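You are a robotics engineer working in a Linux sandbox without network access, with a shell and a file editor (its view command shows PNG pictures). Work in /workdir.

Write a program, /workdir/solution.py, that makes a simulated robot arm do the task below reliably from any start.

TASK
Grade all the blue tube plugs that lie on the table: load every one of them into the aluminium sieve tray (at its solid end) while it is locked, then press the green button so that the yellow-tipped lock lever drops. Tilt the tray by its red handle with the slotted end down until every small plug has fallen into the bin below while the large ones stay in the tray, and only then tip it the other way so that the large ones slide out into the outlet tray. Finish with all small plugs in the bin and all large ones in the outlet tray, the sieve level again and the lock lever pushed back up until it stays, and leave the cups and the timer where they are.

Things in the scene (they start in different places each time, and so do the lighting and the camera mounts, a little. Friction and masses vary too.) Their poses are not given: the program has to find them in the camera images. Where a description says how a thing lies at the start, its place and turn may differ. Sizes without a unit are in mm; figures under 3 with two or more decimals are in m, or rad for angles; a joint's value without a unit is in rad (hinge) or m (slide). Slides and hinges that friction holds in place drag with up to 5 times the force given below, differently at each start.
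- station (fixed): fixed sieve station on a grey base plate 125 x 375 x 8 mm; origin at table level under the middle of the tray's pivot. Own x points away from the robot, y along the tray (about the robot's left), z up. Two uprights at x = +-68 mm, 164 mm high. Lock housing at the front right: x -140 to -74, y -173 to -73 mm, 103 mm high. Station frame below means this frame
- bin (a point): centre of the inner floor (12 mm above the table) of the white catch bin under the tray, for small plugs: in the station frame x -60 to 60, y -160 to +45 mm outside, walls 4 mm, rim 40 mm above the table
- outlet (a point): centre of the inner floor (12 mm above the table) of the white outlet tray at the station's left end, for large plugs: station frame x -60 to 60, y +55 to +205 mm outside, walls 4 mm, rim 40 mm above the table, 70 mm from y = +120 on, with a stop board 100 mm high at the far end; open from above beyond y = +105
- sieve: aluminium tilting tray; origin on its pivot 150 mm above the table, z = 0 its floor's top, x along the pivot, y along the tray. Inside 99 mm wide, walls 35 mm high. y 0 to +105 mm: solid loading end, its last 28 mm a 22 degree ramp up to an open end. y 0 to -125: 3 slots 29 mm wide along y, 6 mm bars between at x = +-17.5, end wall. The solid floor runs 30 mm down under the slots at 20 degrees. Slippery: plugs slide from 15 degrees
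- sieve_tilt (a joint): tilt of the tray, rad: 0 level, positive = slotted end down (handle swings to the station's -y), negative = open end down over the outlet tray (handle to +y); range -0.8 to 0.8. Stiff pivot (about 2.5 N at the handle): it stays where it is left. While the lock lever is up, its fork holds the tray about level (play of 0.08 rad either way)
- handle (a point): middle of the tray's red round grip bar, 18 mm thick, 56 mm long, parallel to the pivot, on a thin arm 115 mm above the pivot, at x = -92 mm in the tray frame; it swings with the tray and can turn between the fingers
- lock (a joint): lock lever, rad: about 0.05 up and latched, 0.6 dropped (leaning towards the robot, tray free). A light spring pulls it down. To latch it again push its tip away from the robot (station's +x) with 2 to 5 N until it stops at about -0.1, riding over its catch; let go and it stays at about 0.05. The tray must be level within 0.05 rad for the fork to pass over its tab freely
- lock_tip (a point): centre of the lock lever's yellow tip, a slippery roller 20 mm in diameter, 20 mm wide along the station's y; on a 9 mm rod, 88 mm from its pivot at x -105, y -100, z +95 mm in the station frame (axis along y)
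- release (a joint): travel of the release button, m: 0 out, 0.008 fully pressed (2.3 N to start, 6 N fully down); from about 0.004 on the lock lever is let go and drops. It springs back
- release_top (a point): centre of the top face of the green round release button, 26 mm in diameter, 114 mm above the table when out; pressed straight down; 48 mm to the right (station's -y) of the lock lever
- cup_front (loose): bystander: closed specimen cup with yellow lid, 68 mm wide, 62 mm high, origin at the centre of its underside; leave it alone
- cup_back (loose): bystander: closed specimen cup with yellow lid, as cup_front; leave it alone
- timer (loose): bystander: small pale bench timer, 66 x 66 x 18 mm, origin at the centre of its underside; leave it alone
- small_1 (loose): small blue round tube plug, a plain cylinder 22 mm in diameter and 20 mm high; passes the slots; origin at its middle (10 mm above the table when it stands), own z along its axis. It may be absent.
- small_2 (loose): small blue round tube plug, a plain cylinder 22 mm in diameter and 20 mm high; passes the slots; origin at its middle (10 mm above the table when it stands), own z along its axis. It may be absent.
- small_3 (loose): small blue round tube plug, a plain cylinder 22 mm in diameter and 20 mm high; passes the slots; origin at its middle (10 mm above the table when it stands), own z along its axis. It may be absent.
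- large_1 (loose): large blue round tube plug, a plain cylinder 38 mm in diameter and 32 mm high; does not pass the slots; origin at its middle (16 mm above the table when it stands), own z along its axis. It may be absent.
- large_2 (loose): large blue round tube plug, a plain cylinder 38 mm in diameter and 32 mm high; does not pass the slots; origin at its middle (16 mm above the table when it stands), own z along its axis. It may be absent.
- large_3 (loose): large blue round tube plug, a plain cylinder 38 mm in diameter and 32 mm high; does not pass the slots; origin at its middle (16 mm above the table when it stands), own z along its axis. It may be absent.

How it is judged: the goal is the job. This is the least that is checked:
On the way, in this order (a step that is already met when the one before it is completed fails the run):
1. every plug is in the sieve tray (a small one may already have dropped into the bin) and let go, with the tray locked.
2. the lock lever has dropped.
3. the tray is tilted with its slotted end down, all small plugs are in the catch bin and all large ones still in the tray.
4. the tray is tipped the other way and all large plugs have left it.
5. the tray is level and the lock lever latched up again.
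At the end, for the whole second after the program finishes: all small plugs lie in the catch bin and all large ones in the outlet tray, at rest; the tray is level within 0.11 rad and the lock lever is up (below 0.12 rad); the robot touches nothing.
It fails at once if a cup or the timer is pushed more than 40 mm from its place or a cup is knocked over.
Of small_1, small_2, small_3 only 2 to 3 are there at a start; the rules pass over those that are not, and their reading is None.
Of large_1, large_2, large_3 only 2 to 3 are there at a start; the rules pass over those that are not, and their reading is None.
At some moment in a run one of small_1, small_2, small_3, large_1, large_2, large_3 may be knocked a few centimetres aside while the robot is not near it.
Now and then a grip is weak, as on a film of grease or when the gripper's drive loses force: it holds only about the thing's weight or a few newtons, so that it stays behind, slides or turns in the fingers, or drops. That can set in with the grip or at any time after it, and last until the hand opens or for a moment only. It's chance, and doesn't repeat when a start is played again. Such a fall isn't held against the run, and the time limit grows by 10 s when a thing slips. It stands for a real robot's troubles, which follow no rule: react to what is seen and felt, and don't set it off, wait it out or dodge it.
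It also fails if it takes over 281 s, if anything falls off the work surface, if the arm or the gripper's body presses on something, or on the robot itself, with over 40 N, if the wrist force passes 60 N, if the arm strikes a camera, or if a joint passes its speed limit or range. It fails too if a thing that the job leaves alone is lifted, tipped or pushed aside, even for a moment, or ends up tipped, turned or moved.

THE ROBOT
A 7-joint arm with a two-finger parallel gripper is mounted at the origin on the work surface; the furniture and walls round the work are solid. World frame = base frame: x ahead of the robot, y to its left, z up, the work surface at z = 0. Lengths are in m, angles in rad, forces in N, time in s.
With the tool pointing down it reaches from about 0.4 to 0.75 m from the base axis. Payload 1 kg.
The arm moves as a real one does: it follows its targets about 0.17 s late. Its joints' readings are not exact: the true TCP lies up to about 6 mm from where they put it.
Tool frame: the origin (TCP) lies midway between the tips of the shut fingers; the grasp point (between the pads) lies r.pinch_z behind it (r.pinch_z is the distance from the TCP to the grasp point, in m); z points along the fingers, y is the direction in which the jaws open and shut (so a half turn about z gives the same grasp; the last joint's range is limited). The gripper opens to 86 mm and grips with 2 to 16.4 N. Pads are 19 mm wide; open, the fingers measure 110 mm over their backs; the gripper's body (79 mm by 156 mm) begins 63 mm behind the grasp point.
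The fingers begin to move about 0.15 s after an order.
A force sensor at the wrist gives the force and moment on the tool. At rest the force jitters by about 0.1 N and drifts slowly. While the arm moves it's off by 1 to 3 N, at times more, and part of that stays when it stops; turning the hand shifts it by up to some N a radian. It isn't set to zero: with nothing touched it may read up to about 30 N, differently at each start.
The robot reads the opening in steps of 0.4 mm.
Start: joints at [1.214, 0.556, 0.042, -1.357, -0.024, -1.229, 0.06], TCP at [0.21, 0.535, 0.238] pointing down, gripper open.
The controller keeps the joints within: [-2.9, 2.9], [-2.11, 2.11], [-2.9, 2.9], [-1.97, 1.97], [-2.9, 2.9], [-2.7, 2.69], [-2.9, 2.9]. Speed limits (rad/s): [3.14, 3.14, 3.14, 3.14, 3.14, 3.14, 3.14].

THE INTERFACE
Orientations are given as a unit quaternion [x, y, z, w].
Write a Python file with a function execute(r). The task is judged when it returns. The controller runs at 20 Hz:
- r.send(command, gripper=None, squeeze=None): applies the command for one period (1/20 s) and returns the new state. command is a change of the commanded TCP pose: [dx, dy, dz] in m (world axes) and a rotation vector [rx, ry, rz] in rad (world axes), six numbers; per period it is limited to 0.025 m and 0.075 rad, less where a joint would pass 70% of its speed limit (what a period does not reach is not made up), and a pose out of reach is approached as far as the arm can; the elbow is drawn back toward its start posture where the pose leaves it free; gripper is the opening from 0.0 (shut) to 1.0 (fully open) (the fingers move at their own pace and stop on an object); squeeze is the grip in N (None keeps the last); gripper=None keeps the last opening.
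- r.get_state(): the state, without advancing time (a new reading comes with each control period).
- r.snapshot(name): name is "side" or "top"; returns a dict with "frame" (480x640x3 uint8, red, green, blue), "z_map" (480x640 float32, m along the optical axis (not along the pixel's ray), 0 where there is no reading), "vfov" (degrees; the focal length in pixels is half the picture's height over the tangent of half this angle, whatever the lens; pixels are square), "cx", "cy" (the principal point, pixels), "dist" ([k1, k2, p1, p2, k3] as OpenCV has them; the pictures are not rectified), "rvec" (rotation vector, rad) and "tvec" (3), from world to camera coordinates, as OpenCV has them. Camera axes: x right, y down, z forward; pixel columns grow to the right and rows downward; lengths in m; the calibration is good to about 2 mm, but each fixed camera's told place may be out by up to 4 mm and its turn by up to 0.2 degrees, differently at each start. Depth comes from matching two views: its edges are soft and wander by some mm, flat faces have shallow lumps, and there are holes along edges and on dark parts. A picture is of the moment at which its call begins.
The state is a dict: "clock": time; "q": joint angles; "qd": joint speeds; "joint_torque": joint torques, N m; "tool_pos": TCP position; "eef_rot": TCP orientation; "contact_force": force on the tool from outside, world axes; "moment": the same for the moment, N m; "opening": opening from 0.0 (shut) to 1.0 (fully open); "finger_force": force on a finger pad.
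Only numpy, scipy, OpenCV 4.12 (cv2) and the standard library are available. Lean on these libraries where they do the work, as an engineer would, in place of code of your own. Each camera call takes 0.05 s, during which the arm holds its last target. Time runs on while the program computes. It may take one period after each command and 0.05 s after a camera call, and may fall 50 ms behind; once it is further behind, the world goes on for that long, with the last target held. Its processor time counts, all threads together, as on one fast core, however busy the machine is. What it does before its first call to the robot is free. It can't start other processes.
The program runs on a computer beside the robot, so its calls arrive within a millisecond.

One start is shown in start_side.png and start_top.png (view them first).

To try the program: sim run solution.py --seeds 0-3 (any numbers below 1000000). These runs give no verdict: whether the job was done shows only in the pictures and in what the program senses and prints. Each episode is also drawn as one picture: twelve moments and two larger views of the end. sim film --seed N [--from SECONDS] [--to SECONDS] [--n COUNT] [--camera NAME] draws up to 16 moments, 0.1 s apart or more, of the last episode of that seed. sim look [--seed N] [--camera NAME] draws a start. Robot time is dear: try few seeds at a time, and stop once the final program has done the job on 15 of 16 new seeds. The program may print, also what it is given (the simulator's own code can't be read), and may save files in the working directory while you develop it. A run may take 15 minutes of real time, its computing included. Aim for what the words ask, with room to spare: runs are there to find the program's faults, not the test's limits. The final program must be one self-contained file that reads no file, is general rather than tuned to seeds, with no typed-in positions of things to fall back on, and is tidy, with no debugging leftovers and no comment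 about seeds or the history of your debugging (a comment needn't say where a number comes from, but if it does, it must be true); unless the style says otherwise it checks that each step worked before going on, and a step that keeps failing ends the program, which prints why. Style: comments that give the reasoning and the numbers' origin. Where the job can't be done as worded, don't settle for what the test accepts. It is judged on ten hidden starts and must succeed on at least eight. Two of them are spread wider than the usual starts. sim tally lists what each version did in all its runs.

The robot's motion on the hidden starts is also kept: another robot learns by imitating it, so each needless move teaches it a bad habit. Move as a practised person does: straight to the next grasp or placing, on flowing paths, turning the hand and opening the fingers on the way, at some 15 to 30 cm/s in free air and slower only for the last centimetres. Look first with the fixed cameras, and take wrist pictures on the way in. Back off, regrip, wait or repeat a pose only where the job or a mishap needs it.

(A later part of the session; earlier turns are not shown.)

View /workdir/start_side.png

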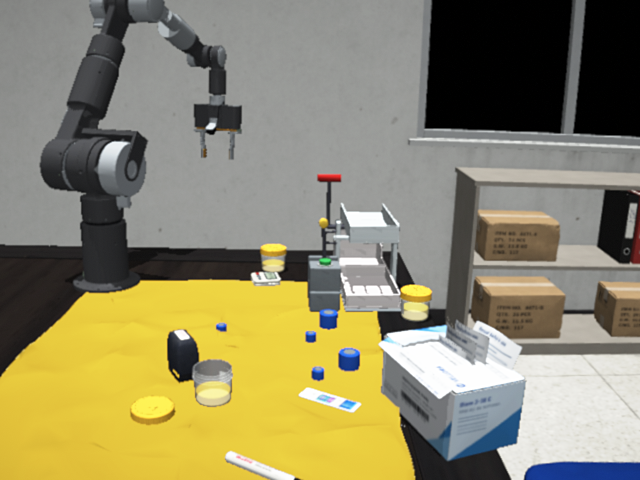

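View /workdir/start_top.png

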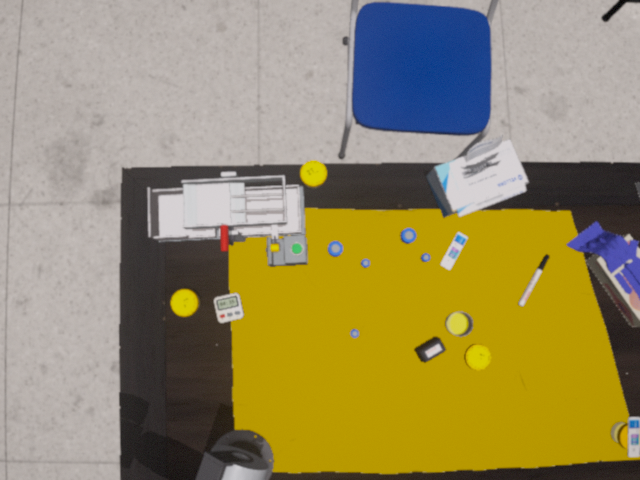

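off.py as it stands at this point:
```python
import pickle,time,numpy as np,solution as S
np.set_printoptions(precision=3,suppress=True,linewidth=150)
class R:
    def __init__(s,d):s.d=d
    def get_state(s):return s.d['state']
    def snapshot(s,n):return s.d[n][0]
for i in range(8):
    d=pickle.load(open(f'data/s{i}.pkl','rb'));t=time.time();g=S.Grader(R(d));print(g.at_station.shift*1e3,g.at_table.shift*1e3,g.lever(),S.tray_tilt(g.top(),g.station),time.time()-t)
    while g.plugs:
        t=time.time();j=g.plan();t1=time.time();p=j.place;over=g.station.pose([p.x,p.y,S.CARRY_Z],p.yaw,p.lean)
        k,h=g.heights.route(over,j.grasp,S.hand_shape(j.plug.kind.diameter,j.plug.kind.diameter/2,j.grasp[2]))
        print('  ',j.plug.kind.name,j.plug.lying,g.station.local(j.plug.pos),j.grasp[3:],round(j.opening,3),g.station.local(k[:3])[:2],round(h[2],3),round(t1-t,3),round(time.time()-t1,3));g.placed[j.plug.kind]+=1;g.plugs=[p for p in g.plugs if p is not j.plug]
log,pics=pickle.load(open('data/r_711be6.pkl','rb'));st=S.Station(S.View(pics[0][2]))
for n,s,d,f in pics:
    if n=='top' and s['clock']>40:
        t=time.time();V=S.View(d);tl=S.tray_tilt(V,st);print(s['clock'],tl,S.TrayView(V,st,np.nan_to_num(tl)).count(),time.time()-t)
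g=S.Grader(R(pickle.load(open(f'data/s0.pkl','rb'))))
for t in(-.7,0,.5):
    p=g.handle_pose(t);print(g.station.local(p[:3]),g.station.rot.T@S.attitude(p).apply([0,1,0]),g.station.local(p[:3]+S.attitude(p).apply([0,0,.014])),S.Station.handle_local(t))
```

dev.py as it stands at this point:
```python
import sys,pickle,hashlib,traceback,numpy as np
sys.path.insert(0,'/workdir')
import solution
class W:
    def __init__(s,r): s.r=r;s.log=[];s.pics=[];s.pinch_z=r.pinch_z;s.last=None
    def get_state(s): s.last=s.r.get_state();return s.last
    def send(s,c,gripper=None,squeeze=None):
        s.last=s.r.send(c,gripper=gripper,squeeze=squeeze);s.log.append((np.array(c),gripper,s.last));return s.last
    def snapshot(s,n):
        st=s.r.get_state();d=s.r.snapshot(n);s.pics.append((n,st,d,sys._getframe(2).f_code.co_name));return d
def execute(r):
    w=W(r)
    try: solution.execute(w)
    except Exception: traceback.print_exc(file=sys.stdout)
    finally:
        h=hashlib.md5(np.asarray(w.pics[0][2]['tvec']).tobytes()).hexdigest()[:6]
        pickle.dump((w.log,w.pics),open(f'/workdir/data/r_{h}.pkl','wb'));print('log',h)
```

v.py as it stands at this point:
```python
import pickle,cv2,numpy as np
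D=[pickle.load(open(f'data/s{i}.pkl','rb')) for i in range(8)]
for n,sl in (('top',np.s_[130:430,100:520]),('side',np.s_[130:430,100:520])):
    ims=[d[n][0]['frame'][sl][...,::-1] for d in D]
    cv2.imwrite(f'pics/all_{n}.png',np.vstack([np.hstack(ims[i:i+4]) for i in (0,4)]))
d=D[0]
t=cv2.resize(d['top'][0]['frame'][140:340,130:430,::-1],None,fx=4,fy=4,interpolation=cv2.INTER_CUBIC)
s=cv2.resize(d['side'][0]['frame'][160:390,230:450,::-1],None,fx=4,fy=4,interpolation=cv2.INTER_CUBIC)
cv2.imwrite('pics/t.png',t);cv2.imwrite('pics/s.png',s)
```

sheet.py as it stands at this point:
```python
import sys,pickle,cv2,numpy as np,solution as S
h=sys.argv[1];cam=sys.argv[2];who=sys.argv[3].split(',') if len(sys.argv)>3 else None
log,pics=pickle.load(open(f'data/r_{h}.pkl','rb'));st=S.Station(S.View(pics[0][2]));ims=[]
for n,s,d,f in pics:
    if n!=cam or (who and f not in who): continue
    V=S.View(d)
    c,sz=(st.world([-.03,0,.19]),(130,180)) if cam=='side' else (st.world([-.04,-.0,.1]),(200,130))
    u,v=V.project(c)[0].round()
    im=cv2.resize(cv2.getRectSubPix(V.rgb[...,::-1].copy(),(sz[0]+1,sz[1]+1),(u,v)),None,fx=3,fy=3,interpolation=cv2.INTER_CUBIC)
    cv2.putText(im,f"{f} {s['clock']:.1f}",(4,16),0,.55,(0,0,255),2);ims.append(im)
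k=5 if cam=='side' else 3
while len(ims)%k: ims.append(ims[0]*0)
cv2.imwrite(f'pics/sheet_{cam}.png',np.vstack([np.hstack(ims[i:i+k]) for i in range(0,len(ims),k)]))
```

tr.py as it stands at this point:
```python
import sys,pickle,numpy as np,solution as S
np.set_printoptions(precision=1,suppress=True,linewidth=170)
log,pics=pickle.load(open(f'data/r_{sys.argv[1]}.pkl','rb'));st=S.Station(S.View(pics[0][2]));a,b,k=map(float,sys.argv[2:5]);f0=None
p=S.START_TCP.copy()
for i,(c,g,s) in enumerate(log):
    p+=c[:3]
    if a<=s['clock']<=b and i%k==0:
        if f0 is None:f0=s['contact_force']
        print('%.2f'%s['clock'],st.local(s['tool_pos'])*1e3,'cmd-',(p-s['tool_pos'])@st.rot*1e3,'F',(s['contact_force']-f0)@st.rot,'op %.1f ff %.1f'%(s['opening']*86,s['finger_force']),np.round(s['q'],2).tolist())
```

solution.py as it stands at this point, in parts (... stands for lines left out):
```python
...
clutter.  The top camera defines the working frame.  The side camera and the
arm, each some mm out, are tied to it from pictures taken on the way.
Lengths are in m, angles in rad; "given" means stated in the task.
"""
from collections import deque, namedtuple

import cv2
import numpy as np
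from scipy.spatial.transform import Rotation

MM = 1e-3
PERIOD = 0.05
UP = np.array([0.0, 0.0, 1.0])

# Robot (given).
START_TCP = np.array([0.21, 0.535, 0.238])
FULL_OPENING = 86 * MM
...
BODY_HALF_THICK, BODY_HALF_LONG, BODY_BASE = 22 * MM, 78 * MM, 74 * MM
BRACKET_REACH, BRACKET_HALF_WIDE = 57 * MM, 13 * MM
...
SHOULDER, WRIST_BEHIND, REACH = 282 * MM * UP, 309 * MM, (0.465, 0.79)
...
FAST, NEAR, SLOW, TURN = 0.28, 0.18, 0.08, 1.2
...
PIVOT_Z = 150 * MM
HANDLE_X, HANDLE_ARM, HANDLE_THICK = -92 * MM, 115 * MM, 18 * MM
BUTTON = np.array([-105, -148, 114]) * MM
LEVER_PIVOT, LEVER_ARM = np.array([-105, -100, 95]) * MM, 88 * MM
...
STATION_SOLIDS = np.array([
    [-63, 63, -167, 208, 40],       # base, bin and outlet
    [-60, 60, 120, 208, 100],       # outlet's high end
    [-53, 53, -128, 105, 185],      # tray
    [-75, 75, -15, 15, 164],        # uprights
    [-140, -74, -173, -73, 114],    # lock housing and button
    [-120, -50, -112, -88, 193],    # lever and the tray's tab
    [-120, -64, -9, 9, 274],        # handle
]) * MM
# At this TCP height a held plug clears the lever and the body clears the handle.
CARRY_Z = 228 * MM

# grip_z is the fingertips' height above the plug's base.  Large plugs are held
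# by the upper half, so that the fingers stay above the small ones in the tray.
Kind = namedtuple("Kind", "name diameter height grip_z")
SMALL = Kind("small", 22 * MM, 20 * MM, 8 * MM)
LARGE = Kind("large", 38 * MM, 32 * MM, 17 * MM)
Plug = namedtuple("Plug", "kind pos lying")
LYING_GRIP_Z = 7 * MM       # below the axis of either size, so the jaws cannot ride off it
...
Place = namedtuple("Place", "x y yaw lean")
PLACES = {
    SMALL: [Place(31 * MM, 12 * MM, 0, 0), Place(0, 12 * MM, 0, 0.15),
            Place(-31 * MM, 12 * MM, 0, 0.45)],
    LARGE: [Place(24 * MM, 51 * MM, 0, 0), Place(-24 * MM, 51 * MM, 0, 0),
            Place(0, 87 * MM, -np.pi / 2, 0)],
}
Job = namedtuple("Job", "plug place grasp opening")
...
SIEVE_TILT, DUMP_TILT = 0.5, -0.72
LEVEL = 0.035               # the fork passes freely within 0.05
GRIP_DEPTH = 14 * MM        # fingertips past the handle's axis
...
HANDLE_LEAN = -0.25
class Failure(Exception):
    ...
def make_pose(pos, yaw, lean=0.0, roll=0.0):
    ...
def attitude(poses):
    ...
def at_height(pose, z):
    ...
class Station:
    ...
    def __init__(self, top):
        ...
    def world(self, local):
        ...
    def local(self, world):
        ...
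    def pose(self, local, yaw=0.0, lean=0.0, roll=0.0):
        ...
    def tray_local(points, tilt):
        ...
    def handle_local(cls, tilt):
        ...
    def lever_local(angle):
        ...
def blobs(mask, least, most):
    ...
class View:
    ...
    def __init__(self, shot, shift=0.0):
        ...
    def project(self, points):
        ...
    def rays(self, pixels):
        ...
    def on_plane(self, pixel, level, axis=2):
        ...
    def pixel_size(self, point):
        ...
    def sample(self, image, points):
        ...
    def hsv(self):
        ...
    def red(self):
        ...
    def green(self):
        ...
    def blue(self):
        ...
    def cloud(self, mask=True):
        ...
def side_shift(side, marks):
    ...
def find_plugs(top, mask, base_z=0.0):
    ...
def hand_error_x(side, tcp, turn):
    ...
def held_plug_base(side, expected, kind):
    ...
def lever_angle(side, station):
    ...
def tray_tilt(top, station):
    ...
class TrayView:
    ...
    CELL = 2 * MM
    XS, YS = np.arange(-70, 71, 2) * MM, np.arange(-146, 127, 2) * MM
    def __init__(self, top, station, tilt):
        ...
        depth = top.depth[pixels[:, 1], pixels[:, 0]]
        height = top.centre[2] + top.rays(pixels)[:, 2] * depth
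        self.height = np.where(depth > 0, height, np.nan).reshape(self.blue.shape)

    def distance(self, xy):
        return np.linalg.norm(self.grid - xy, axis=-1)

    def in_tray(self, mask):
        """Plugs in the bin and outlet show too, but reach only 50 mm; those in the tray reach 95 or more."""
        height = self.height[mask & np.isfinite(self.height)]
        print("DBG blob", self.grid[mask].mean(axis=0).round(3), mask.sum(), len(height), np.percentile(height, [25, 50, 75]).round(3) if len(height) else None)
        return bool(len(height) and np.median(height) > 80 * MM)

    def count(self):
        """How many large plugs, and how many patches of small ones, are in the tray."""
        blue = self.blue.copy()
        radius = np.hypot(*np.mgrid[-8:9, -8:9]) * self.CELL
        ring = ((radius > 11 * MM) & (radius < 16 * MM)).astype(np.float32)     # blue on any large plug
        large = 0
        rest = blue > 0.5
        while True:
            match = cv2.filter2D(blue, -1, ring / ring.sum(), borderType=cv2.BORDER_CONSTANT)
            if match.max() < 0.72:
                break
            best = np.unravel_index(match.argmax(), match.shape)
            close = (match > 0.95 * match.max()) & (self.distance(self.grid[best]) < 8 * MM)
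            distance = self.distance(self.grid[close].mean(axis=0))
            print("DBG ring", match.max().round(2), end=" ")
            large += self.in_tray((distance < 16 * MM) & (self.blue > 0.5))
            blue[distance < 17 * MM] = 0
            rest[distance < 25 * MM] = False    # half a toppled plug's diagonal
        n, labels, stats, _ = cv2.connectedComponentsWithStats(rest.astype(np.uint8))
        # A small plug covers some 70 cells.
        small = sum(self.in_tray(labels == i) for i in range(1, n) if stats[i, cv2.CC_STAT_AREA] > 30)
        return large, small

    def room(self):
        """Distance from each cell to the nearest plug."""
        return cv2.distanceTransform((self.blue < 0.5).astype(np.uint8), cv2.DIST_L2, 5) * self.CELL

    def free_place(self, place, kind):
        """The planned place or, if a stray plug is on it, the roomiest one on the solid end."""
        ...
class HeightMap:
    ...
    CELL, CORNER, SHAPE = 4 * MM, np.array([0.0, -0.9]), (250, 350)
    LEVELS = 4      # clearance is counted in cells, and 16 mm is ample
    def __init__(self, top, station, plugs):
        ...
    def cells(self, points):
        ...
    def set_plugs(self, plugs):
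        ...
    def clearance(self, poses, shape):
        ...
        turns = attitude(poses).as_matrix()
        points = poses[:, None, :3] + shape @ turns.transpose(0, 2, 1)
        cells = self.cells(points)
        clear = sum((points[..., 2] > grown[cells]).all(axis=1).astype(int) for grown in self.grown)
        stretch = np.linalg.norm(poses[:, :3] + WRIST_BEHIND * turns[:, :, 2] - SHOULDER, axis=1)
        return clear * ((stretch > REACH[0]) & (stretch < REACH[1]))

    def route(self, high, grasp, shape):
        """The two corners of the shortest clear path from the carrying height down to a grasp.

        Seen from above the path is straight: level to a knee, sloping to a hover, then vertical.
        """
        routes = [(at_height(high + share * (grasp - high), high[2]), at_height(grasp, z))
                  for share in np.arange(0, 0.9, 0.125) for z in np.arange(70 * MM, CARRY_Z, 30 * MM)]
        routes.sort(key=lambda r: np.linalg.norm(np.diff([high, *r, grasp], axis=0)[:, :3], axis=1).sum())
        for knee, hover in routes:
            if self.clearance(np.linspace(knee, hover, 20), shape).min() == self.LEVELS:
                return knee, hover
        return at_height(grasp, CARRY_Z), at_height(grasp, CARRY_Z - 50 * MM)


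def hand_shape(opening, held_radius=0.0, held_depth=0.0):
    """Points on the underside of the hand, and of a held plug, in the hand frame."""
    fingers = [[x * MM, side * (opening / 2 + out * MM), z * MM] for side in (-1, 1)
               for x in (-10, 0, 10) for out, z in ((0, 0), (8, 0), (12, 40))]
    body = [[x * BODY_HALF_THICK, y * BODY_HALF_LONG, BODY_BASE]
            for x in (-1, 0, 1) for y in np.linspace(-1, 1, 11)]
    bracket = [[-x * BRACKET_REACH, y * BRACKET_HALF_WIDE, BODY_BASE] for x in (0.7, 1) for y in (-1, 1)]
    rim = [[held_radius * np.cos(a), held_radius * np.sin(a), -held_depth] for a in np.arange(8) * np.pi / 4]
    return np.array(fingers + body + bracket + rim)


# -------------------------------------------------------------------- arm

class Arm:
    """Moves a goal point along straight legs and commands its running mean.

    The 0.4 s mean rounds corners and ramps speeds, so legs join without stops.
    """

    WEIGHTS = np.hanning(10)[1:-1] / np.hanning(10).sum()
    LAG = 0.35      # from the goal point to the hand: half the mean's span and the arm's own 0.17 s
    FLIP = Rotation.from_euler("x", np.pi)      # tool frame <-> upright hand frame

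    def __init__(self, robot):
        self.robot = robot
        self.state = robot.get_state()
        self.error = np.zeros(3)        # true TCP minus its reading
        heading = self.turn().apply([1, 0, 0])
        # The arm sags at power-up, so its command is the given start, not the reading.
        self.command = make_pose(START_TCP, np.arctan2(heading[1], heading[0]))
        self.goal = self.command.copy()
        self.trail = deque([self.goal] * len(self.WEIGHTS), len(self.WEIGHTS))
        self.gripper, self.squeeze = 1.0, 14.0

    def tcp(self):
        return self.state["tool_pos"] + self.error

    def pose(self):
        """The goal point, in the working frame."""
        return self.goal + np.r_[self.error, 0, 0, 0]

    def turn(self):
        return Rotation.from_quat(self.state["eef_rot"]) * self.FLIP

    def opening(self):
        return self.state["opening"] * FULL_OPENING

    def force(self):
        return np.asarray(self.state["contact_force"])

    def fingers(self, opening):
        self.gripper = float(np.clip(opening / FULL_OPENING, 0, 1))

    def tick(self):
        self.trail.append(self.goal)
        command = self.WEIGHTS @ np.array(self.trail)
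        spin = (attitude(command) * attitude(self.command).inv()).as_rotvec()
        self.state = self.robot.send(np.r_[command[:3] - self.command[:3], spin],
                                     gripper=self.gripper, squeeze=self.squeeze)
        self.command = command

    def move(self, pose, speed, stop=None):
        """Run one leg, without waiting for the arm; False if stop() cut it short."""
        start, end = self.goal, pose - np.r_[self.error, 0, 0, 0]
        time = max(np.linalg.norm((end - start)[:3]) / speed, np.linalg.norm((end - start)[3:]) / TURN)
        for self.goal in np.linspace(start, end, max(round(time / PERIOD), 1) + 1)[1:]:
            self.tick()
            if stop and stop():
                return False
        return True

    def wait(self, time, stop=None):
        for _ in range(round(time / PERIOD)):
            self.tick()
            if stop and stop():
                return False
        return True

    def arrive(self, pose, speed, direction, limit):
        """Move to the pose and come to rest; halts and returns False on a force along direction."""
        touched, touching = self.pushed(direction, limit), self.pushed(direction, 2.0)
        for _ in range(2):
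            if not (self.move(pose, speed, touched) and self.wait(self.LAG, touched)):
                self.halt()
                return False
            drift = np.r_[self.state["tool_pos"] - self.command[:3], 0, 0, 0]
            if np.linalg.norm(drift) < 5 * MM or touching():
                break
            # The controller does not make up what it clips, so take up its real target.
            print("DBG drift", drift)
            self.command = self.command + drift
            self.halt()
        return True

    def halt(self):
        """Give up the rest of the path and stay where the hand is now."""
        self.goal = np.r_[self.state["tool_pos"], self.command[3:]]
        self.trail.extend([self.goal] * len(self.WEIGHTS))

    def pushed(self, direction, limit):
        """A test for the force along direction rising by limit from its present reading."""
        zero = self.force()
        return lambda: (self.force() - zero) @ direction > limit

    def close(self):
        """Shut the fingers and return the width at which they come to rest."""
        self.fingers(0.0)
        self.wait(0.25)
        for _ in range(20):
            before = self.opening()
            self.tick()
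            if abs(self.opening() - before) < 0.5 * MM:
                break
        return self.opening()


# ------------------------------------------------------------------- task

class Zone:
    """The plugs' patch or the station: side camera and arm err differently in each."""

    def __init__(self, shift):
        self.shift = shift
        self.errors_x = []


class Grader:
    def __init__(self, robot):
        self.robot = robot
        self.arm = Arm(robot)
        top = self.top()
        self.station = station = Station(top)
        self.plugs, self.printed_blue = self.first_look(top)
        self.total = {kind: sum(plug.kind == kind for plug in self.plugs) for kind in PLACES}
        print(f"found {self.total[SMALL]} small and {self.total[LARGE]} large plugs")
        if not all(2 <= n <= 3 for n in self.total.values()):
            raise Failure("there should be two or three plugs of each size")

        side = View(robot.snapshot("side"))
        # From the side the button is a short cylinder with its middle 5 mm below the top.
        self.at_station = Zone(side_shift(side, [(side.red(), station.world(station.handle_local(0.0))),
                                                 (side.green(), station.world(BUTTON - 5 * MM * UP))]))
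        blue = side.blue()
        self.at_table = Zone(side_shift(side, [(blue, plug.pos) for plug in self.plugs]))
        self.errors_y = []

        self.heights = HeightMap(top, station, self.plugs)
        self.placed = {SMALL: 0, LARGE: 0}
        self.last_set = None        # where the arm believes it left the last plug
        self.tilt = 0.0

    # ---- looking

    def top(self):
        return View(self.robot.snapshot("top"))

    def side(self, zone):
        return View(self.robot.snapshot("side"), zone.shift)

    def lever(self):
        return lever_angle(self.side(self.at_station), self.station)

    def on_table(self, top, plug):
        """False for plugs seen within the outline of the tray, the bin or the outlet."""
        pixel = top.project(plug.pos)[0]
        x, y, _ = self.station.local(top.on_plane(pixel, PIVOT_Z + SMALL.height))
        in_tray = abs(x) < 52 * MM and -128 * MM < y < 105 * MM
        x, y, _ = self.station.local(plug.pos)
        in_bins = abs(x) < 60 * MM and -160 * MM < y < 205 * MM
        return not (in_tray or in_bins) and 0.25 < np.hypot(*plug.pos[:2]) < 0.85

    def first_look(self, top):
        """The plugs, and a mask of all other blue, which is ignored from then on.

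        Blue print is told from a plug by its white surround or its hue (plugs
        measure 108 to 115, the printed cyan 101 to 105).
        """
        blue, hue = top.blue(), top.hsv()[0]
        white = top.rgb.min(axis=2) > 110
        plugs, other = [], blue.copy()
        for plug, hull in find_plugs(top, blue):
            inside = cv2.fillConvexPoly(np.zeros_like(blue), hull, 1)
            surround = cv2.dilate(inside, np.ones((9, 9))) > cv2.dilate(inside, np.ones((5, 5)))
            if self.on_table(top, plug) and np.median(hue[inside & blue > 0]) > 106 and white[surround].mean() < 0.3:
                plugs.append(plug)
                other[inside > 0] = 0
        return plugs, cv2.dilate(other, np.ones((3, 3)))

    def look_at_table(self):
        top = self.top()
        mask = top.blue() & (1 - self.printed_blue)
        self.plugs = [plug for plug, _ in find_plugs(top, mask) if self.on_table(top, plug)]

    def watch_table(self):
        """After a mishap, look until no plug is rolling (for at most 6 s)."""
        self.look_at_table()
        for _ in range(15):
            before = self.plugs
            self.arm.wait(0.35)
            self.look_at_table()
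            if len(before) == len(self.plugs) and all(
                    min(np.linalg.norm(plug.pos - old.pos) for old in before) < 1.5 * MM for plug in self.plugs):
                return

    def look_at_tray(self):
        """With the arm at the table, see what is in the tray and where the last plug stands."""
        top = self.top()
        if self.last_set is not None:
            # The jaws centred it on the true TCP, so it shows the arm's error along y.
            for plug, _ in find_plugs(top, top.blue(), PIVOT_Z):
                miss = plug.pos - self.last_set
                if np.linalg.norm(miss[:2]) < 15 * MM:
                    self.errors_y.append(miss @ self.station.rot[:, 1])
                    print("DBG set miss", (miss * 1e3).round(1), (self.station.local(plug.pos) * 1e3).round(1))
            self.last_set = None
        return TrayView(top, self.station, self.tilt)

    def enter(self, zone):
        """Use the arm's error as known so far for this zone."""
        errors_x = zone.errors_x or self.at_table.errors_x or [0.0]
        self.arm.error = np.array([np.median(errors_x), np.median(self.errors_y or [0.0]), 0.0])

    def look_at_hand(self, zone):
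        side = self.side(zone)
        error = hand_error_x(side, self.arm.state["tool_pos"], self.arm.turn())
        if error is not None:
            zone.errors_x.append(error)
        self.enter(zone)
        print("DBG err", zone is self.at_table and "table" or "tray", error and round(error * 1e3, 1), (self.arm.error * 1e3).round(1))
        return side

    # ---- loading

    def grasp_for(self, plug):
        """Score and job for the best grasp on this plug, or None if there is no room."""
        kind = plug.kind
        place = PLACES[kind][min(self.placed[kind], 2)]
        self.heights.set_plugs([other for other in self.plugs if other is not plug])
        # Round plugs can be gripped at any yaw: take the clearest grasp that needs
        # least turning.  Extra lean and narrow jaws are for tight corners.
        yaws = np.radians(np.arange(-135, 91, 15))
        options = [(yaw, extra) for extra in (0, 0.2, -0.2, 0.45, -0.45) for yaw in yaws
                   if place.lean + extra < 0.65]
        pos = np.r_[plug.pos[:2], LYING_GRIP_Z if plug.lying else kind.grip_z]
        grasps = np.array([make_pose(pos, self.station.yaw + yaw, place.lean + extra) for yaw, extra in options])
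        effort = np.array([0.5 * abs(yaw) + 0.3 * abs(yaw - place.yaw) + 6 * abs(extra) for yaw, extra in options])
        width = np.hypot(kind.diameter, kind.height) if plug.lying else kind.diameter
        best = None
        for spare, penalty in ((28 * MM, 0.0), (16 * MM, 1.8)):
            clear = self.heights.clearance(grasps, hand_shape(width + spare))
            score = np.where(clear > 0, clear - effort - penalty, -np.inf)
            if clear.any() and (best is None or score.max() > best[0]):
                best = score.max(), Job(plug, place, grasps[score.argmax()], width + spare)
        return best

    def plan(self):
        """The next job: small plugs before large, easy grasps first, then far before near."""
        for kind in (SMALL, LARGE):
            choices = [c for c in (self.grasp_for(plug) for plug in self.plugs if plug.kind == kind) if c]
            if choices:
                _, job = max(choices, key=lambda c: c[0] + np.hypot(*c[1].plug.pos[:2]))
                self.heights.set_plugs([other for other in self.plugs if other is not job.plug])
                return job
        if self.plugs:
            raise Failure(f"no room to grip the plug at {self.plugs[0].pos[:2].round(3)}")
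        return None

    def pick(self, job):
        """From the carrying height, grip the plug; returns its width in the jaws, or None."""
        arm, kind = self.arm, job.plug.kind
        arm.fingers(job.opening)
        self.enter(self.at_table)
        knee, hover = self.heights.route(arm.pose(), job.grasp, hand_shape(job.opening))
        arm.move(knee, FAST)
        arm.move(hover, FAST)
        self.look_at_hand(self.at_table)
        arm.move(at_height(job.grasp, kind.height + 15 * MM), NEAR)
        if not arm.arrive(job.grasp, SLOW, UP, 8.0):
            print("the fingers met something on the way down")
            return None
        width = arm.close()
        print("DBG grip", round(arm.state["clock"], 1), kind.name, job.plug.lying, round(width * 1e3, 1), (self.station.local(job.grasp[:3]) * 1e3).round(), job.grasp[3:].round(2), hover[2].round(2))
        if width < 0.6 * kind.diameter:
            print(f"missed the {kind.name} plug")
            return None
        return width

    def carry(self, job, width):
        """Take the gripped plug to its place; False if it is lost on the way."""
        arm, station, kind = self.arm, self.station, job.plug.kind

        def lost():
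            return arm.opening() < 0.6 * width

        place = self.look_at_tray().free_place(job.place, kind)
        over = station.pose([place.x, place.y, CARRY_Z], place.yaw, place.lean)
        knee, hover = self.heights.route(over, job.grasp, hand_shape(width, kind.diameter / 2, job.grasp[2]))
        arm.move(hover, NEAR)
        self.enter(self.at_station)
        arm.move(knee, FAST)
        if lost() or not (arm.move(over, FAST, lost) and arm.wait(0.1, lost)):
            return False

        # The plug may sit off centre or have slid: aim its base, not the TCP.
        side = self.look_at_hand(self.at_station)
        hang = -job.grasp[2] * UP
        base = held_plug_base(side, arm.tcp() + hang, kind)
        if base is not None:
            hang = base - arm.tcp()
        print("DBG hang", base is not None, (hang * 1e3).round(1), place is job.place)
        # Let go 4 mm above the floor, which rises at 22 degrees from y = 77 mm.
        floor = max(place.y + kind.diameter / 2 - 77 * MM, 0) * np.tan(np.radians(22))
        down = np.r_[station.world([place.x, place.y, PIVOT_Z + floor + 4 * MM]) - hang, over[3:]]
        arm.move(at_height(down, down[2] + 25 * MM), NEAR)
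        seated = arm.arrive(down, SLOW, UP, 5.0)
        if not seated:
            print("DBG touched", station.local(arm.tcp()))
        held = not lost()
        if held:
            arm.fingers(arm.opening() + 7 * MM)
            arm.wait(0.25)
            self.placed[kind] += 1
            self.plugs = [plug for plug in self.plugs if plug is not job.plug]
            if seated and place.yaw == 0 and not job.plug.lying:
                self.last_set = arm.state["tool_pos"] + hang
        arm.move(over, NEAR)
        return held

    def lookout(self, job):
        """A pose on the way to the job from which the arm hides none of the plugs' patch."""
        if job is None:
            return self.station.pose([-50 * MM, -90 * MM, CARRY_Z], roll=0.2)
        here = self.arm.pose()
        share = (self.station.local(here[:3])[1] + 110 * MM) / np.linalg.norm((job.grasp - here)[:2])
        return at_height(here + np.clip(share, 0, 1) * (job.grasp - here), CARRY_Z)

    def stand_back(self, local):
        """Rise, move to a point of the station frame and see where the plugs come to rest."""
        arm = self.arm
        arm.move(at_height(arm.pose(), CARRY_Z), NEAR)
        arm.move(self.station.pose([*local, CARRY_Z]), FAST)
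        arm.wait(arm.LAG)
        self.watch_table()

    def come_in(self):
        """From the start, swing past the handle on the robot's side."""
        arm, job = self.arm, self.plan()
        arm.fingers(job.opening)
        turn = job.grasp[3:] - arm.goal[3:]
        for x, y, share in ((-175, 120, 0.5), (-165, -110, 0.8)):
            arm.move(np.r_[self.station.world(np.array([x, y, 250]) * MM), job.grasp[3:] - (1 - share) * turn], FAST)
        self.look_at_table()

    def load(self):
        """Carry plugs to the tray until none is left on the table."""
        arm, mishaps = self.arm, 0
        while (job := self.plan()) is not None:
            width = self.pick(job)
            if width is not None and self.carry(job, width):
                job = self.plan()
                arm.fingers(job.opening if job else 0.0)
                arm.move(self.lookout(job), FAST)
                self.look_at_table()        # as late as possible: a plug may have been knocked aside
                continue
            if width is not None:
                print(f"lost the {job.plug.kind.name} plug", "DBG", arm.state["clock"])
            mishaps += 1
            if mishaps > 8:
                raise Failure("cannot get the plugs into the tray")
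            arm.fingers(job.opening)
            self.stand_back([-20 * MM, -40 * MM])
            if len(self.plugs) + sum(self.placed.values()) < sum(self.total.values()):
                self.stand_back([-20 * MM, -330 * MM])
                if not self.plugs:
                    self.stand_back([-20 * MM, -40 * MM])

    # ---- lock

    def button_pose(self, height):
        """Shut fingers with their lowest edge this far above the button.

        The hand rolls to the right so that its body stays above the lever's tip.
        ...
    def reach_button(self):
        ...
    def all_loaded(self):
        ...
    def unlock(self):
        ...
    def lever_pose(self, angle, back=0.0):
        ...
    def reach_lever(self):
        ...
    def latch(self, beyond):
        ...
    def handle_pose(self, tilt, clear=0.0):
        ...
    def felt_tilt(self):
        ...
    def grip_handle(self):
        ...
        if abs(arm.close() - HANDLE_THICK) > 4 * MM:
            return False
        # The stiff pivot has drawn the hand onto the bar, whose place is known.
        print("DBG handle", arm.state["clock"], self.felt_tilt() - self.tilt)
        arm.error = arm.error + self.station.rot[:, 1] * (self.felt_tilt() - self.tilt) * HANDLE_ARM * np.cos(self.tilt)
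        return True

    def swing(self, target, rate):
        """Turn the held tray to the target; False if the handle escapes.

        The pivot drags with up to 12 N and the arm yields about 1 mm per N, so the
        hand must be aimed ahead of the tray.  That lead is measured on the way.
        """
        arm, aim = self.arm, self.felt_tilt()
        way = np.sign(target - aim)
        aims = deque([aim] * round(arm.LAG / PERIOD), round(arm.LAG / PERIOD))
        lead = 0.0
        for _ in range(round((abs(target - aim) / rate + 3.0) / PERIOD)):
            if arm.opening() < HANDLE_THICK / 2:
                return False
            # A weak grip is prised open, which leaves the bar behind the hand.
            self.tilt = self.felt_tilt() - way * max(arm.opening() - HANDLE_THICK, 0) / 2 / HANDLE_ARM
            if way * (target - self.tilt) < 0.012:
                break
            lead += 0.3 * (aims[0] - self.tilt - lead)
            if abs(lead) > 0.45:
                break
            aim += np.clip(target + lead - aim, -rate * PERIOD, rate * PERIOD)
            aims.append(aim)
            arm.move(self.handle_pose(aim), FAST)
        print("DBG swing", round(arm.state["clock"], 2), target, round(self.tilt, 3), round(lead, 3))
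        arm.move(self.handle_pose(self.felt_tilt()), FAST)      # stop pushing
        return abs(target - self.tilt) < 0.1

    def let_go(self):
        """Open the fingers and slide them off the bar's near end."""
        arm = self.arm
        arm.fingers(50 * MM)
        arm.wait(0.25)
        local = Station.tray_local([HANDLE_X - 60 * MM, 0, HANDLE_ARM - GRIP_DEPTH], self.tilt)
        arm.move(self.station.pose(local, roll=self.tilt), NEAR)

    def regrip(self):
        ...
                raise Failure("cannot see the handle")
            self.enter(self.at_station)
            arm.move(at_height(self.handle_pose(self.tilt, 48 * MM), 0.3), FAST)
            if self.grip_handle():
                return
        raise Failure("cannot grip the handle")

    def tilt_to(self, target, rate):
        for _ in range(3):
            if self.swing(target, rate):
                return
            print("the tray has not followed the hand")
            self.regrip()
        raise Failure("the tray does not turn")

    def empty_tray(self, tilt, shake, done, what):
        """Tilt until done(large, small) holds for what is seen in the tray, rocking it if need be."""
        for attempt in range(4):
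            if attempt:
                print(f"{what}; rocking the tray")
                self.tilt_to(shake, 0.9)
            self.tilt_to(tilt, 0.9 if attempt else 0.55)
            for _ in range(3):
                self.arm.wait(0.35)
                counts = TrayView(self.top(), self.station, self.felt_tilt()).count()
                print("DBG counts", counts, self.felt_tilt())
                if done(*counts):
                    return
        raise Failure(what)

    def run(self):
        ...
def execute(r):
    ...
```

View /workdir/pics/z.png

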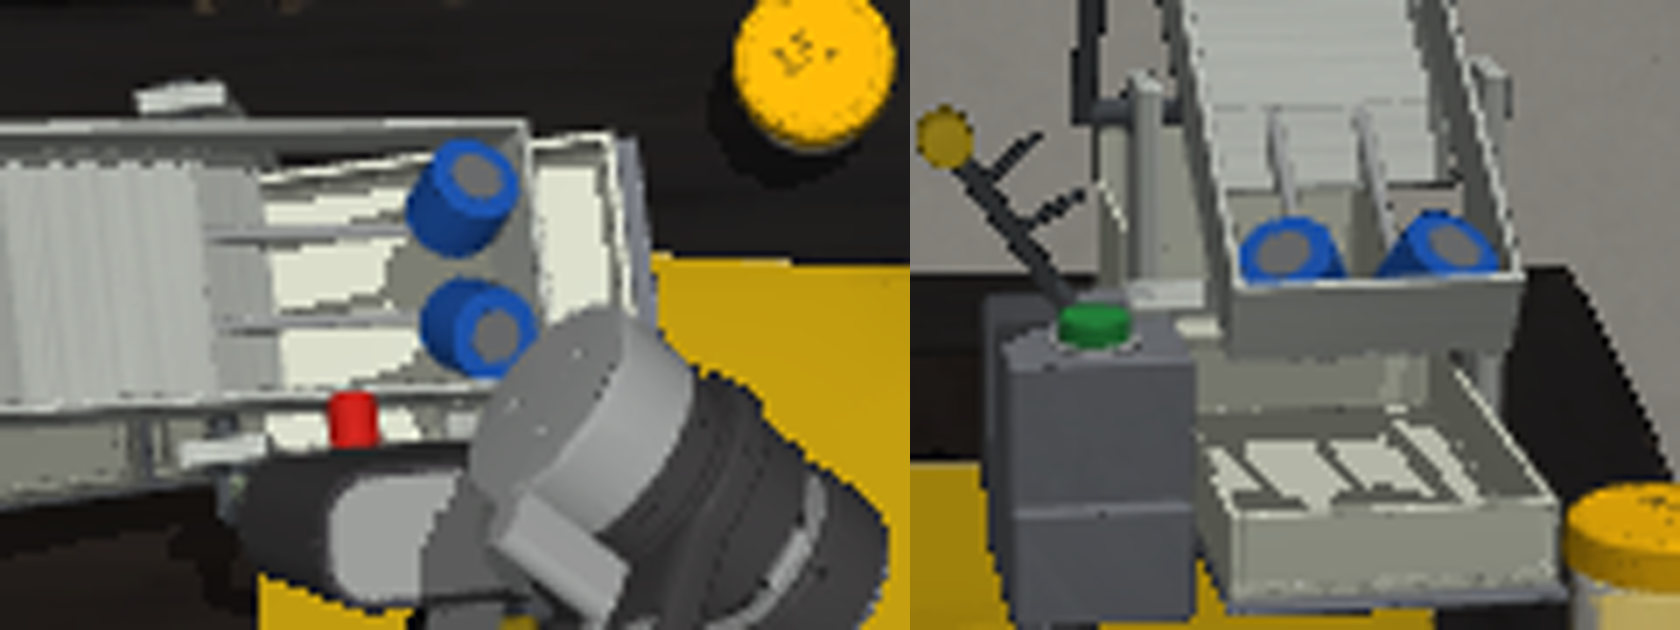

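```bash
cd /workdir; cat > ed.py <<'E'
s=open('/workdir/solution.py').read()
def rep(a,b):
    global s
    assert s.count(a)==1,(s.count(a),a)
    s=s.replace(a,b)
def between(a,b,new):
    global s
    assert s.count(a)==1,a
    i=s.index(a);j=s.index(b,i) if b else len(s)
    s=s[:i]+new+s[j:]
def save(): open('/workdir/solution.py','w').write(s)
E
python3 - <<'E'
from ed import *
between("    def in_tray(self","    def room(self)",'''    def in_tray(self, mask):
        """Plugs in the bin and outlet show too, but reach only 50 mm; those in the tray reach 95 or more.

        The lower quartile is used because the bars' depth bleeds into what lies below them.
        """
        height = self.height[mask & np.isfinite(self.height)]
        print("DBG blob", self.grid[mask].mean(axis=0).round(3), mask.sum(), len(height), np.percentile(height, [25, 50, 75]).round(3) if len(height) else None)
        return bool(len(height) and np.percentile(height, 25) > 75 * MM)

    def count(self):
        """How many large plugs, and how many patches of small ones, are in the tray."""
        blue = self.blue.copy()
        solid = ndimage.binary_fill_holes(blue > 0.5)
        radius = np.hypot(*np.mgrid[-8:9, -8:9]) * self.CELL
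        ring = ((radius > 11 * MM) & (radius < 16 * MM)).astype(np.float32)     # blue on any large plug
        large, rest = 0, solid.copy()
        while (match := cv2.filter2D(blue, -1, ring / ring.sum(), borderType=cv2.BORDER_CONSTANT)).max() > 0.8:
            distance = self.distance(self.grid[np.unravel_index(match.argmax(), match.shape)])
            print("DBG ring", match.max().round(2), end=" ")
            large += self.in_tray(distance < 14 * MM)
            blue[distance < 17 * MM] = 0
            # A tilted plug shows its side as well: centre on the whole outline before removing it.
            for _ in range(3):
                distance = self.distance(self.grid[solid & (distance < 24 * MM)].mean(axis=0))
            rest[distance < 25 * MM] = False
        # What is left counts if a 14 mm disc fits into it.
        labels, n = ndimage.label(ndimage.binary_opening(rest, radius[5:12, 5:12] < 7 * MM))
        return large, sum(self.in_tray(labels == i + 1) for i in range(n))

''')
rep("import numpy as np\n","import numpy as np\nfrom scipy import ndimage\n")
between("    def route(self","def hand_shape",'''    def leg_clearance(self, start, end, shape):
        steps = int(np.linalg.norm((end - start)[:3]) / (10 * MM)) + 2
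        return self.clearance(np.linspace(start, end, steps), shape).min()

    def route(self, high, grasp, shape):
        """The two corners of the shortest clear path from the carrying height down to a grasp.

        Seen from above the path is straight: level to a knee, sloping to a hover, then vertical.
        """
        routes = [(at_height(high + share * (grasp - high), high[2]), at_height(grasp, z))
                  for share in np.linspace(0, 1, 9) for z in np.arange(70 * MM, CARRY_Z, 30 * MM)]
        routes.sort(key=lambda r: np.linalg.norm(np.diff([high, *r, grasp], axis=0)[:, :3], axis=1).sum())
        for knee, hover in routes:
            if self.leg_clearance(knee, hover, shape) == self.LEVELS and self.leg_clearance(high, knee, shape) >= 3:
                return knee, hover
        return at_height(high, ABOVE_ALL), at_height(grasp, ABOVE_ALL)


''')
rep("CARRY_Z = 228 * MM\n","CARRY_Z = 228 * MM\nABOVE_ALL = 310 * MM        # here the fingers clear the handle too\n")
between('''            drift = np.r_[''','''            # The controller does not''','''            if np.linalg.norm(self.state["tool_pos"] - self.command[:3]) < 8 * MM:
                break
            self.wait(0.3)
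            drift = np.r_[self.state["tool_pos"] - self.command[:3], 0, 0, 0]
            if np.linalg.norm(drift) < 5 * MM or touching():
                break
''')
rep('''        self.command = command
''','''        self.command = command
        if np.linalg.norm(self.force() - self.idle_force) > 42:     # the limit is 60 N
            self.halt()
            self.robot.send(np.r_[self.goal[:3] - command[:3], 0, 0, 0])
            raise Failure("the hand has run into something")
''')
rep('''        self.error = np.zeros(3) ''','''        self.idle_force = self.force()
        self.error = np.zeros(3) ''')
rep('''        knee, hover = self.heights.route(over, job.grasp, hand_shape(width, kind.diameter / 2, job.grasp[2]))
        arm.move(hover, NEAR)
        self.enter(self.at_station)
        arm.move(knee, FAST)
        if lost() or not (arm.move(over, FAST, lost) and arm.wait(0.1, lost)):
            return False
''','''        shape = hand_shape(width, kind.diameter / 2, job.grasp[2])
        gate = self.gate(over, job.grasp, shape)
        knee, hover = self.heights.route(gate, job.grasp, shape)
        arm.move(hover, NEAR)
        self.enter(self.at_station)
        # Even if the plug is lost, this is the clear way to where the table can be seen.
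        for pose in (knee, gate, over):
            arm.move(pose, FAST)
        arm.wait(0.1)
        if lost():
            return False
''')
between("    def lookout(self","    def stand_back",'''    def gate(self, over, grasp, shape):
        """Where the path between tray and plug crosses the slotted end, clear of the handle.

        From there the arm hides none of the plugs' patch from the top camera.
        """
        start, end = self.station.local([over[:3], grasp[:3]])
        share = np.clip((start[1] + 110 * MM) / np.linalg.norm((end - start)[:2]), 0, 1)
        turn = (over + share * (grasp - over))[3:]
        straight = start[0] + share * (end[0] - start[0])
        for x in np.linspace(straight, max(straight, 30 * MM), 8):
            gate = np.r_[self.station.world([x, -100 * MM, CARRY_Z]), turn]
            if self.heights.leg_clearance(over, gate, shape) == HeightMap.LEVELS:
                return gate
        return self.station.pose([0, -100 * MM, CARRY_Z])

    def leave_tray(self):
        """Head for the next plug, or for the button, and look at the table on the way."""
        arm, job = self.arm, self.plan()
        arm.fingers(job.opening if job else 0.0)
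        target = job.grasp if job else self.button_pose(0.0)
        arm.move(self.gate(arm.pose(), target, hand_shape(job.opening if job else arm.opening())), FAST)
        self.look_at_table()        # as late as possible: a plug may have been knocked aside

''')
between("    def stand_back","    def come_in",'''    def stand_back(self):
        """After a mishap, go above the tray's slotted end and see where the plugs come to rest."""
        arm = self.arm
        post = self.station.pose([0, -60 * MM, CARRY_Z])
        if self.heights.leg_clearance(arm.pose(), post, hand_shape(arm.opening())) < 3:
            knee, hover = self.heights.route(post, arm.pose(), hand_shape(arm.opening()))
            arm.move(at_height(hover, max(hover[2], arm.pose()[2])), NEAR)
            arm.move(knee, FAST)
        arm.move(post, FAST)
        self.watch_table()

''')
between("                job = self.plan()\n                arm.fingers(job.opening if job else 0.0)\n                arm.move(self.lookout","            if width is not None:\n                print(f\"lost",'''                self.leave_tray()
                continue
''')
between("            arm.fingers(job.opening)\n            self.stand_back([","    # ---- lock",'''            arm.fingers(job.opening)
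            self.stand_back()

''')
rep("            self.stand_back([-20 * MM, -40 * MM])\n","            self.stand_back()\n")
rep('''        self.look_at_table()

    def load''','''            if y > 0:
                continue
            self.look_at_hand(self.at_table)
        self.look_at_table()

    def load''')
between("    def swing(self","    def let_go",'''    def swing(self, target, rate, gentle=False):
        """Turn the held tray to the target; False if the handle escapes.

        The pivot drags with up to 12 N and the arm yields about 1 mm per N, so the
        hand must be aimed ahead of the tray.  That lead is measured on the way.
        """
        arm, aim = self.arm, self.felt_tilt()
        way = np.sign(target - aim)
        aims = deque([aim] * round(arm.LAG / PERIOD), round(arm.LAG / PERIOD))
        lead = 0.0
        for _ in range(round((abs(target - aim) / rate + 4.0) / PERIOD)):
            if arm.opening() < HANDLE_THICK / 2:
                return False
            # A weak grip is prised open, which leaves the bar behind the hand.
            self.tilt = self.felt_tilt() - way * max(arm.opening() - HANDLE_THICK, 0) / 2 / HANDLE_ARM
            if way * (target - self.tilt) < 0.012:
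                break
            lead += 0.3 * (aims[0] - self.tilt - lead)
            if abs(lead) > 0.3:
                break
            # Small plugs that leave the tray fast can hop out of the bin.
            step = PERIOD * (0.18 if gentle and 0.17 < aim - lead < 0.38 else rate)
            aim += np.clip(0.25 * (target + lead - aim), -step, step)
            aims.append(aim)
            arm.move(self.handle_pose(aim), FAST)
            self.dbg.append((arm.state["clock"], aim, lead, self.tilt))
        print("DBG swing", round(arm.state["clock"], 2), target, round(self.tilt, 3), round(lead, 3))
        arm.move(self.handle_pose(self.felt_tilt()), FAST)      # stop pushing
        return abs(target - self.tilt) < 0.1

''')
rep("        self.tilt = 0.0\n","        self.tilt = 0.0\n        self.dbg = self.robot.dbg\n")
rep("def tilt_to(self, target, rate):","def tilt_to(self, target, rate, gentle=False):")
rep("if self.swing(target, rate):","if self.swing(target, rate, gentle):")
rep("self.tilt_to(tilt, 0.9 if attempt else 0.55)","self.tilt_to(tilt, 0.55, gentle=tilt > 0)")
rep('''print("DBG counts", counts, self.felt_tilt())''','''print("DBG counts", counts, self.felt_tilt()); self.side(self.at_station)''')
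save()
E
python3 - <<'E'
s=open('/workdir/dev.py').read()
s=s.replace("s.last=None","s.last=None;s.dbg=[]")
s=s.replace("        pickle.dump((w.log,w.pics),open(f'/workdir/data/r_{h}.pkl','wb'))","""        for n,st,d,f in w.pics: d['z_map']=(d['z_map']*1e4).astype('u2') if n=='top' else None
        pickle.dump(w.dbg,open(f'/workdir/data/d_{h}.pkl','wb'))
        pickle.dump(w.log,open(f'/workdir/data/l_{h}.pkl','wb'))
        for k in range(0,len(w.pics),15): pickle.dump((w.pics[k:k+15],k+15<len(w.pics)),open(f'/workdir/data/p_{h}_{k}.pkl','wb'))
        pass""")
open('/workdir/dev.py','w').write(s)
open('/workdir/ld.py','w').write('''import pickle
def load(h):
    log=pickle.load(open(f'/workdir/data/l_{h}.pkl','rb'));pics=[];more=True
    while more:
        p,more=pickle.load(open(f'/workdir/data/p_{h}_{len(pics)}.pkl','rb'));pics+=p
    for n,s,d,f in pics:
        if n=='top': d['z_map']=d['z_map'].astype('f4')/1e4
    return log,pics
''')
for f in ('sheet.py','tr.py','v6.py'):
    s=open('/workdir/'+f).read()
    s=s.replace("pickle.load(open(f'data/r_{h}.pkl','rb'))","__import__('ld').load(h)").replace("pickle.load(open(f'data/r_{sys.argv[1]}.pkl','rb'))","__import__('ld').load(sys.argv[1])")
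    open('/workdir/'+f,'w').write(s)
E
rm data/r_877*; df -h /workdir | tail -1
cat > off.py <<'E'
import pickle,time,numpy as np,solution as S,io,contextlib
np.set_printoptions(precision=3,suppress=True,linewidth=150)
class R:
    dbg=[]
    def __init__(s,d):s.d=d
    def get_state(s):return s.d['state']
    def snapshot(s,n):return s.d[n][0]
for i in range(8):
    d=pickle.load(open(f'data/s{i}.pkl','rb'));g=S.Grader(R(d))
    while g.plugs:
        t=time.time();j=g.plan();p=j.place;over=g.station.pose([p.x,p.y,S.CARRY_Z],p.yaw,p.lean);sh=S.hand_shape(j.opening)
        ga=g.gate(over,j.grasp,sh);k,h=g.heights.route(ga,j.grasp,sh)
        print('  ',j.plug.kind.name,g.station.local(j.plug.pos)[:2],j.grasp[3:],'gate',g.station.local(ga[:3])[:2],ga[3:],g.heights.leg_clearance(over,ga,sh),'knee',g.station.local(k[:3]),round(h[2],3),round(time.time()-t,3));g.placed[j.plug.kind]+=1;g.plugs=[p for p in g.plugs if p is not j.plug]
E
python3 off.py
```

```text
/dev/vda        252G  2.1G   80G   3% /
found 2 small and 3 large plugs
   small [ 0.03  -0.395] [-0.121  0.     0.   ] gate [ 0.031 -0.1  ] [-0.121  0.     0.   ] 4 knee [ 0.03  -0.137  0.228] 0.07 0.009
   small [-0.073 -0.233] [-0.644  0.09   0.12 ] gate [-0.035 -0.1  ] [-0.371  0.052  0.135] 4 knee [-0.049 -0.15   0.228] 0.13 0.007
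   large [-0.068 -0.442] [-0.121  0.     0.   ] gate [-0.006 -0.1  ] [-0.121  0.     0.   ] 4 knee [-0.013 -0.143  0.228] 0.07 0.01
   large [-0.141 -0.504] [-0.121  0.     0.   ] gate [-0.032 -0.1  ] [-0.121  0.     0.   ] 4 knee [-0.046 -0.151  0.228] 0.07 0.008
   large [-0.148 -0.279] [-0.121  0.     0.   ] gate [ 0.015 -0.1  ] [-0.908  0.     0.   ] 4 knee [-0.046 -0.167  0.228] 0.07 0.006
found 2 small and 2 large plugs
   small [-0.108 -0.422] [0.108 0.    0.   ] gate [-0.006 -0.1  ] [0.108 0.    0.   ] 4 knee [-0.019 -0.14   0.228] 0.07 0.008
   small [-0.146 -0.457] [ 0.108 -0.016  0.149] gate [-0.036 -0.1  ] [ 0.108 -0.016  0.149] 4 knee [-0.05  -0.145  0.228] 0.07 0.005
   large [-0.228 -0.48 ] [0.108 0.    0.   ] gate [-0.045 -0.1  ] [0.108 0.    0.   ] 4 knee [-0.068 -0.148  0.228] 0.07 0.008
   large [-0.279 -0.438] [0.108 0.    0.   ] gate [-0.043 -0.1  ] [0.108 0.    0.   ] 4 knee [-0.073 -0.142  0.228] 0.07 0.006
found 2 small and 3 large plugs
   small [-0.228 -0.363] [-0.103  0.     0.   ] gate [-0.038 -0.1  ] [-0.103  0.     0.   ] 4 knee [-0.086 -0.166  0.228] 0.07 0.008
   small [-0.137 -0.248] [ 0.683 -0.095  0.116] gate [-0.057 -0.1  ] [ 0.223 -0.03   0.136] 4 knee [-0.087 -0.156  0.228] 0.1 0.006
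   large [ 0.015 -0.429] [-0.103  0.     0.   ] gate [ 0.021 -0.1  ] [-0.103  0.     0.   ] 4 knee [ 0.02  -0.141  0.228] 0.07 0.01
   large [ 0.01 -0.27] [-0.103  0.     0.   ] gate [-0.007 -0.1  ] [-0.103  0.     0.   ] 4 knee [ 0.002 -0.185  0.228] 0.07 0.008
   large [-0.125 -0.484] [-0.103  0.     0.   ] gate [ 0.009 -0.1  ] [-1.144  0.     0.   ] 4 knee [-0.007 -0.148  0.228] 0.07 0.006
found 3 small and 3 large plugs
   small [-0.009 -0.416] [-0.279  0.     0.   ] gate [ 0.02 -0.1 ] [-0.091  0.     0.   ] 4 knee [ 0.016 -0.139  0.228] 0.07 0.01
   small [-0.054 -0.38 ] [-0.279  0.041  0.144] gate [-0.017 -0.1  ] [-0.098  0.014  0.148] 4 knee [-0.026 -0.17   0.228] 0.07 0.008
   small [-0.081 -0.334] [-0.017  0.008  0.45 ] gate [-0.037 -0.1  ] [-0.017  0.008  0.45 ] 4 knee [-0.048 -0.159  0.228] 0.07 0.005
   large [-0.114 -0.443] [-0.017  0.     0.   ] gate [-0.019 -0.1  ] [-0.017  0.     0.   ] 4 knee [-0.031 -0.143  0.228] 0.07 0.01
   large [-0.044 -0.263] [-0.279  0.     0.   ] gate [-0.034 -0.1  ] [-0.151  0.     0.   ] 4 knee [-0.039 -0.181  0.228] 0.07 0.008
   large [-0.129 -0.231] [1.03 0.   0.  ] gate [ 0.  -0.1] [-0.087  0.     0.   ] 4 knee [-0.064 -0.166  0.228] 0.13 0.008
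found 3 small and 3 large plugs
   small [ 0.    -0.308] [-0.103  0.     0.   ] gate [ 0.019 -0.1  ] [-0.103  0.     0.   ] 4 knee [ 0.012 -0.178  0.228] 0.07 0.011
   small [-0.132 -0.486] [-0.103  0.015  0.149] gate [-0.031 -0.1  ] [-0.103  0.015  0.149] 4 knee [-0.044 -0.148  0.228] 0.07 0.007
   small [-0.116 -0.285] [-0.103  0.046  0.448] gate [-0.038 -0.1  ] [-0.103  0.046  0.448] 4 knee [-0.067 -0.169  0.228] 0.07 0.005
   large [-0.06  -0.387] [-0.103  0.     0.   ] gate [-0.006 -0.1  ] [-0.103  0.     0.   ] 4 knee [-0.02  -0.172  0.228] 0.07 0.01
   large [-0.215 -0.422] [-0.103  0.     0.   ] gate [-0.035 -0.1  ] [-0.103  0.     0.   ] 4 knee [-0.058 -0.14   0.228] 0.07 0.008
   large [-0.186 -0.304] [-0.103  0.     0.   ] gate [ 0.014 -0.1  ] [-0.958  0.     0.   ] 4 knee [-0.061 -0.176  0.228] 0.07 0.007
found 2 small and 2 large plugs
   small [-0.275 -0.432] [0.212 0.    0.   ] gate [-0.038 -0.1  ] [0.01 0.   0.  ] 4 knee [-0.068 -0.142  0.228] 0.07 0.008
   small [-0.224 -0.258] [-0.05   0.007  0.15 ] gate [-0.062 -0.1  ] [-0.05   0.007  0.15 ] 4 knee [-0.123 -0.159  0.228] 0.07 0.006
   large [-0.041 -0.268] [-0.05  0.    0.  ] gate [-0.008 -0.1  ] [-0.05  0.    0.  ] 4 knee [-0.021 -0.163  0.228] 0.1 0.008
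   large [-0.119 -0.313] [-0.05  0.    0.  ] gate [-0.038 -0.1  ] [-0.05  0.    0.  ] 4 knee [-0.068 -0.18   0.228] 0.07 0.006
found 2 small and 3 large plugs
   small [-0.08  -0.359] [-0.031  0.     0.   ] gate [-0.004 -0.1  ] [-0.031  0.     0.   ] 4 knee [-0.023 -0.165  0.228] 0.07 0.008
   small [-0.021 -0.331] [ 0.493 -0.071  0.132] gate [-0.007 -0.1  ] [ 0.155 -0.022  0.144] 4 knee [-0.011 -0.158  0.228] 0.07 0.005
   large [-0.033 -0.398] [-0.031  0.     0.   ] gate [ 0.004 -0.1  ] [-0.031  0.     0.   ] 4 knee [-0.005 -0.174  0.228] 0.07 0.01
   large [-0.167 -0.505] [-0.031  0.     0.   ] gate [-0.037 -0.1  ] [-0.031  0.     0.   ] 4 knee [-0.053 -0.151  0.228] 0.07 0.008
   large [-0.173 -0.399] [-0.031  0.     0.   ] gate [ 0.016 -0.1  ] [-1.002  0.     0.   ] 4 knee [-0.007 -0.137  0.228] 0.07 0.006
found 3 small and 2 large plugs
   small [ 0.005 -0.425] [-0.056  0.     0.   ] gate [ 0.024 -0.1  ] [-0.056  0.     0.   ] 4 knee [ 0.021 -0.141  0.228] 0.07 0.01
   small [-0.113 -0.502] [-0.056  0.008  0.15 ] gate [-0.026 -0.1  ] [-0.056  0.008  0.15 ] 4 knee [-0.037 -0.15   0.228] 0.07 0.008
   small [-0.   -0.29] [-0.056  0.025  0.449] gate [-0.019 -0.1  ] [-0.056  0.025  0.449] 4 knee [-0.012 -0.171  0.228] 0.07 0.005
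   large [-0.051 -0.478] [-0.056  0.     0.   ] gate [ 0.001 -0.1  ] [-0.056  0.     0.   ] 4 knee [-0.005 -0.147  0.228] 0.07 0.008
   large [-0.067 -0.343] [-0.056  0.     0.   ] gate [-0.042 -0.1  ] [-0.056  0.     0.   ] 4 knee [-0.048 -0.161  0.228] 0.07 0.005
```

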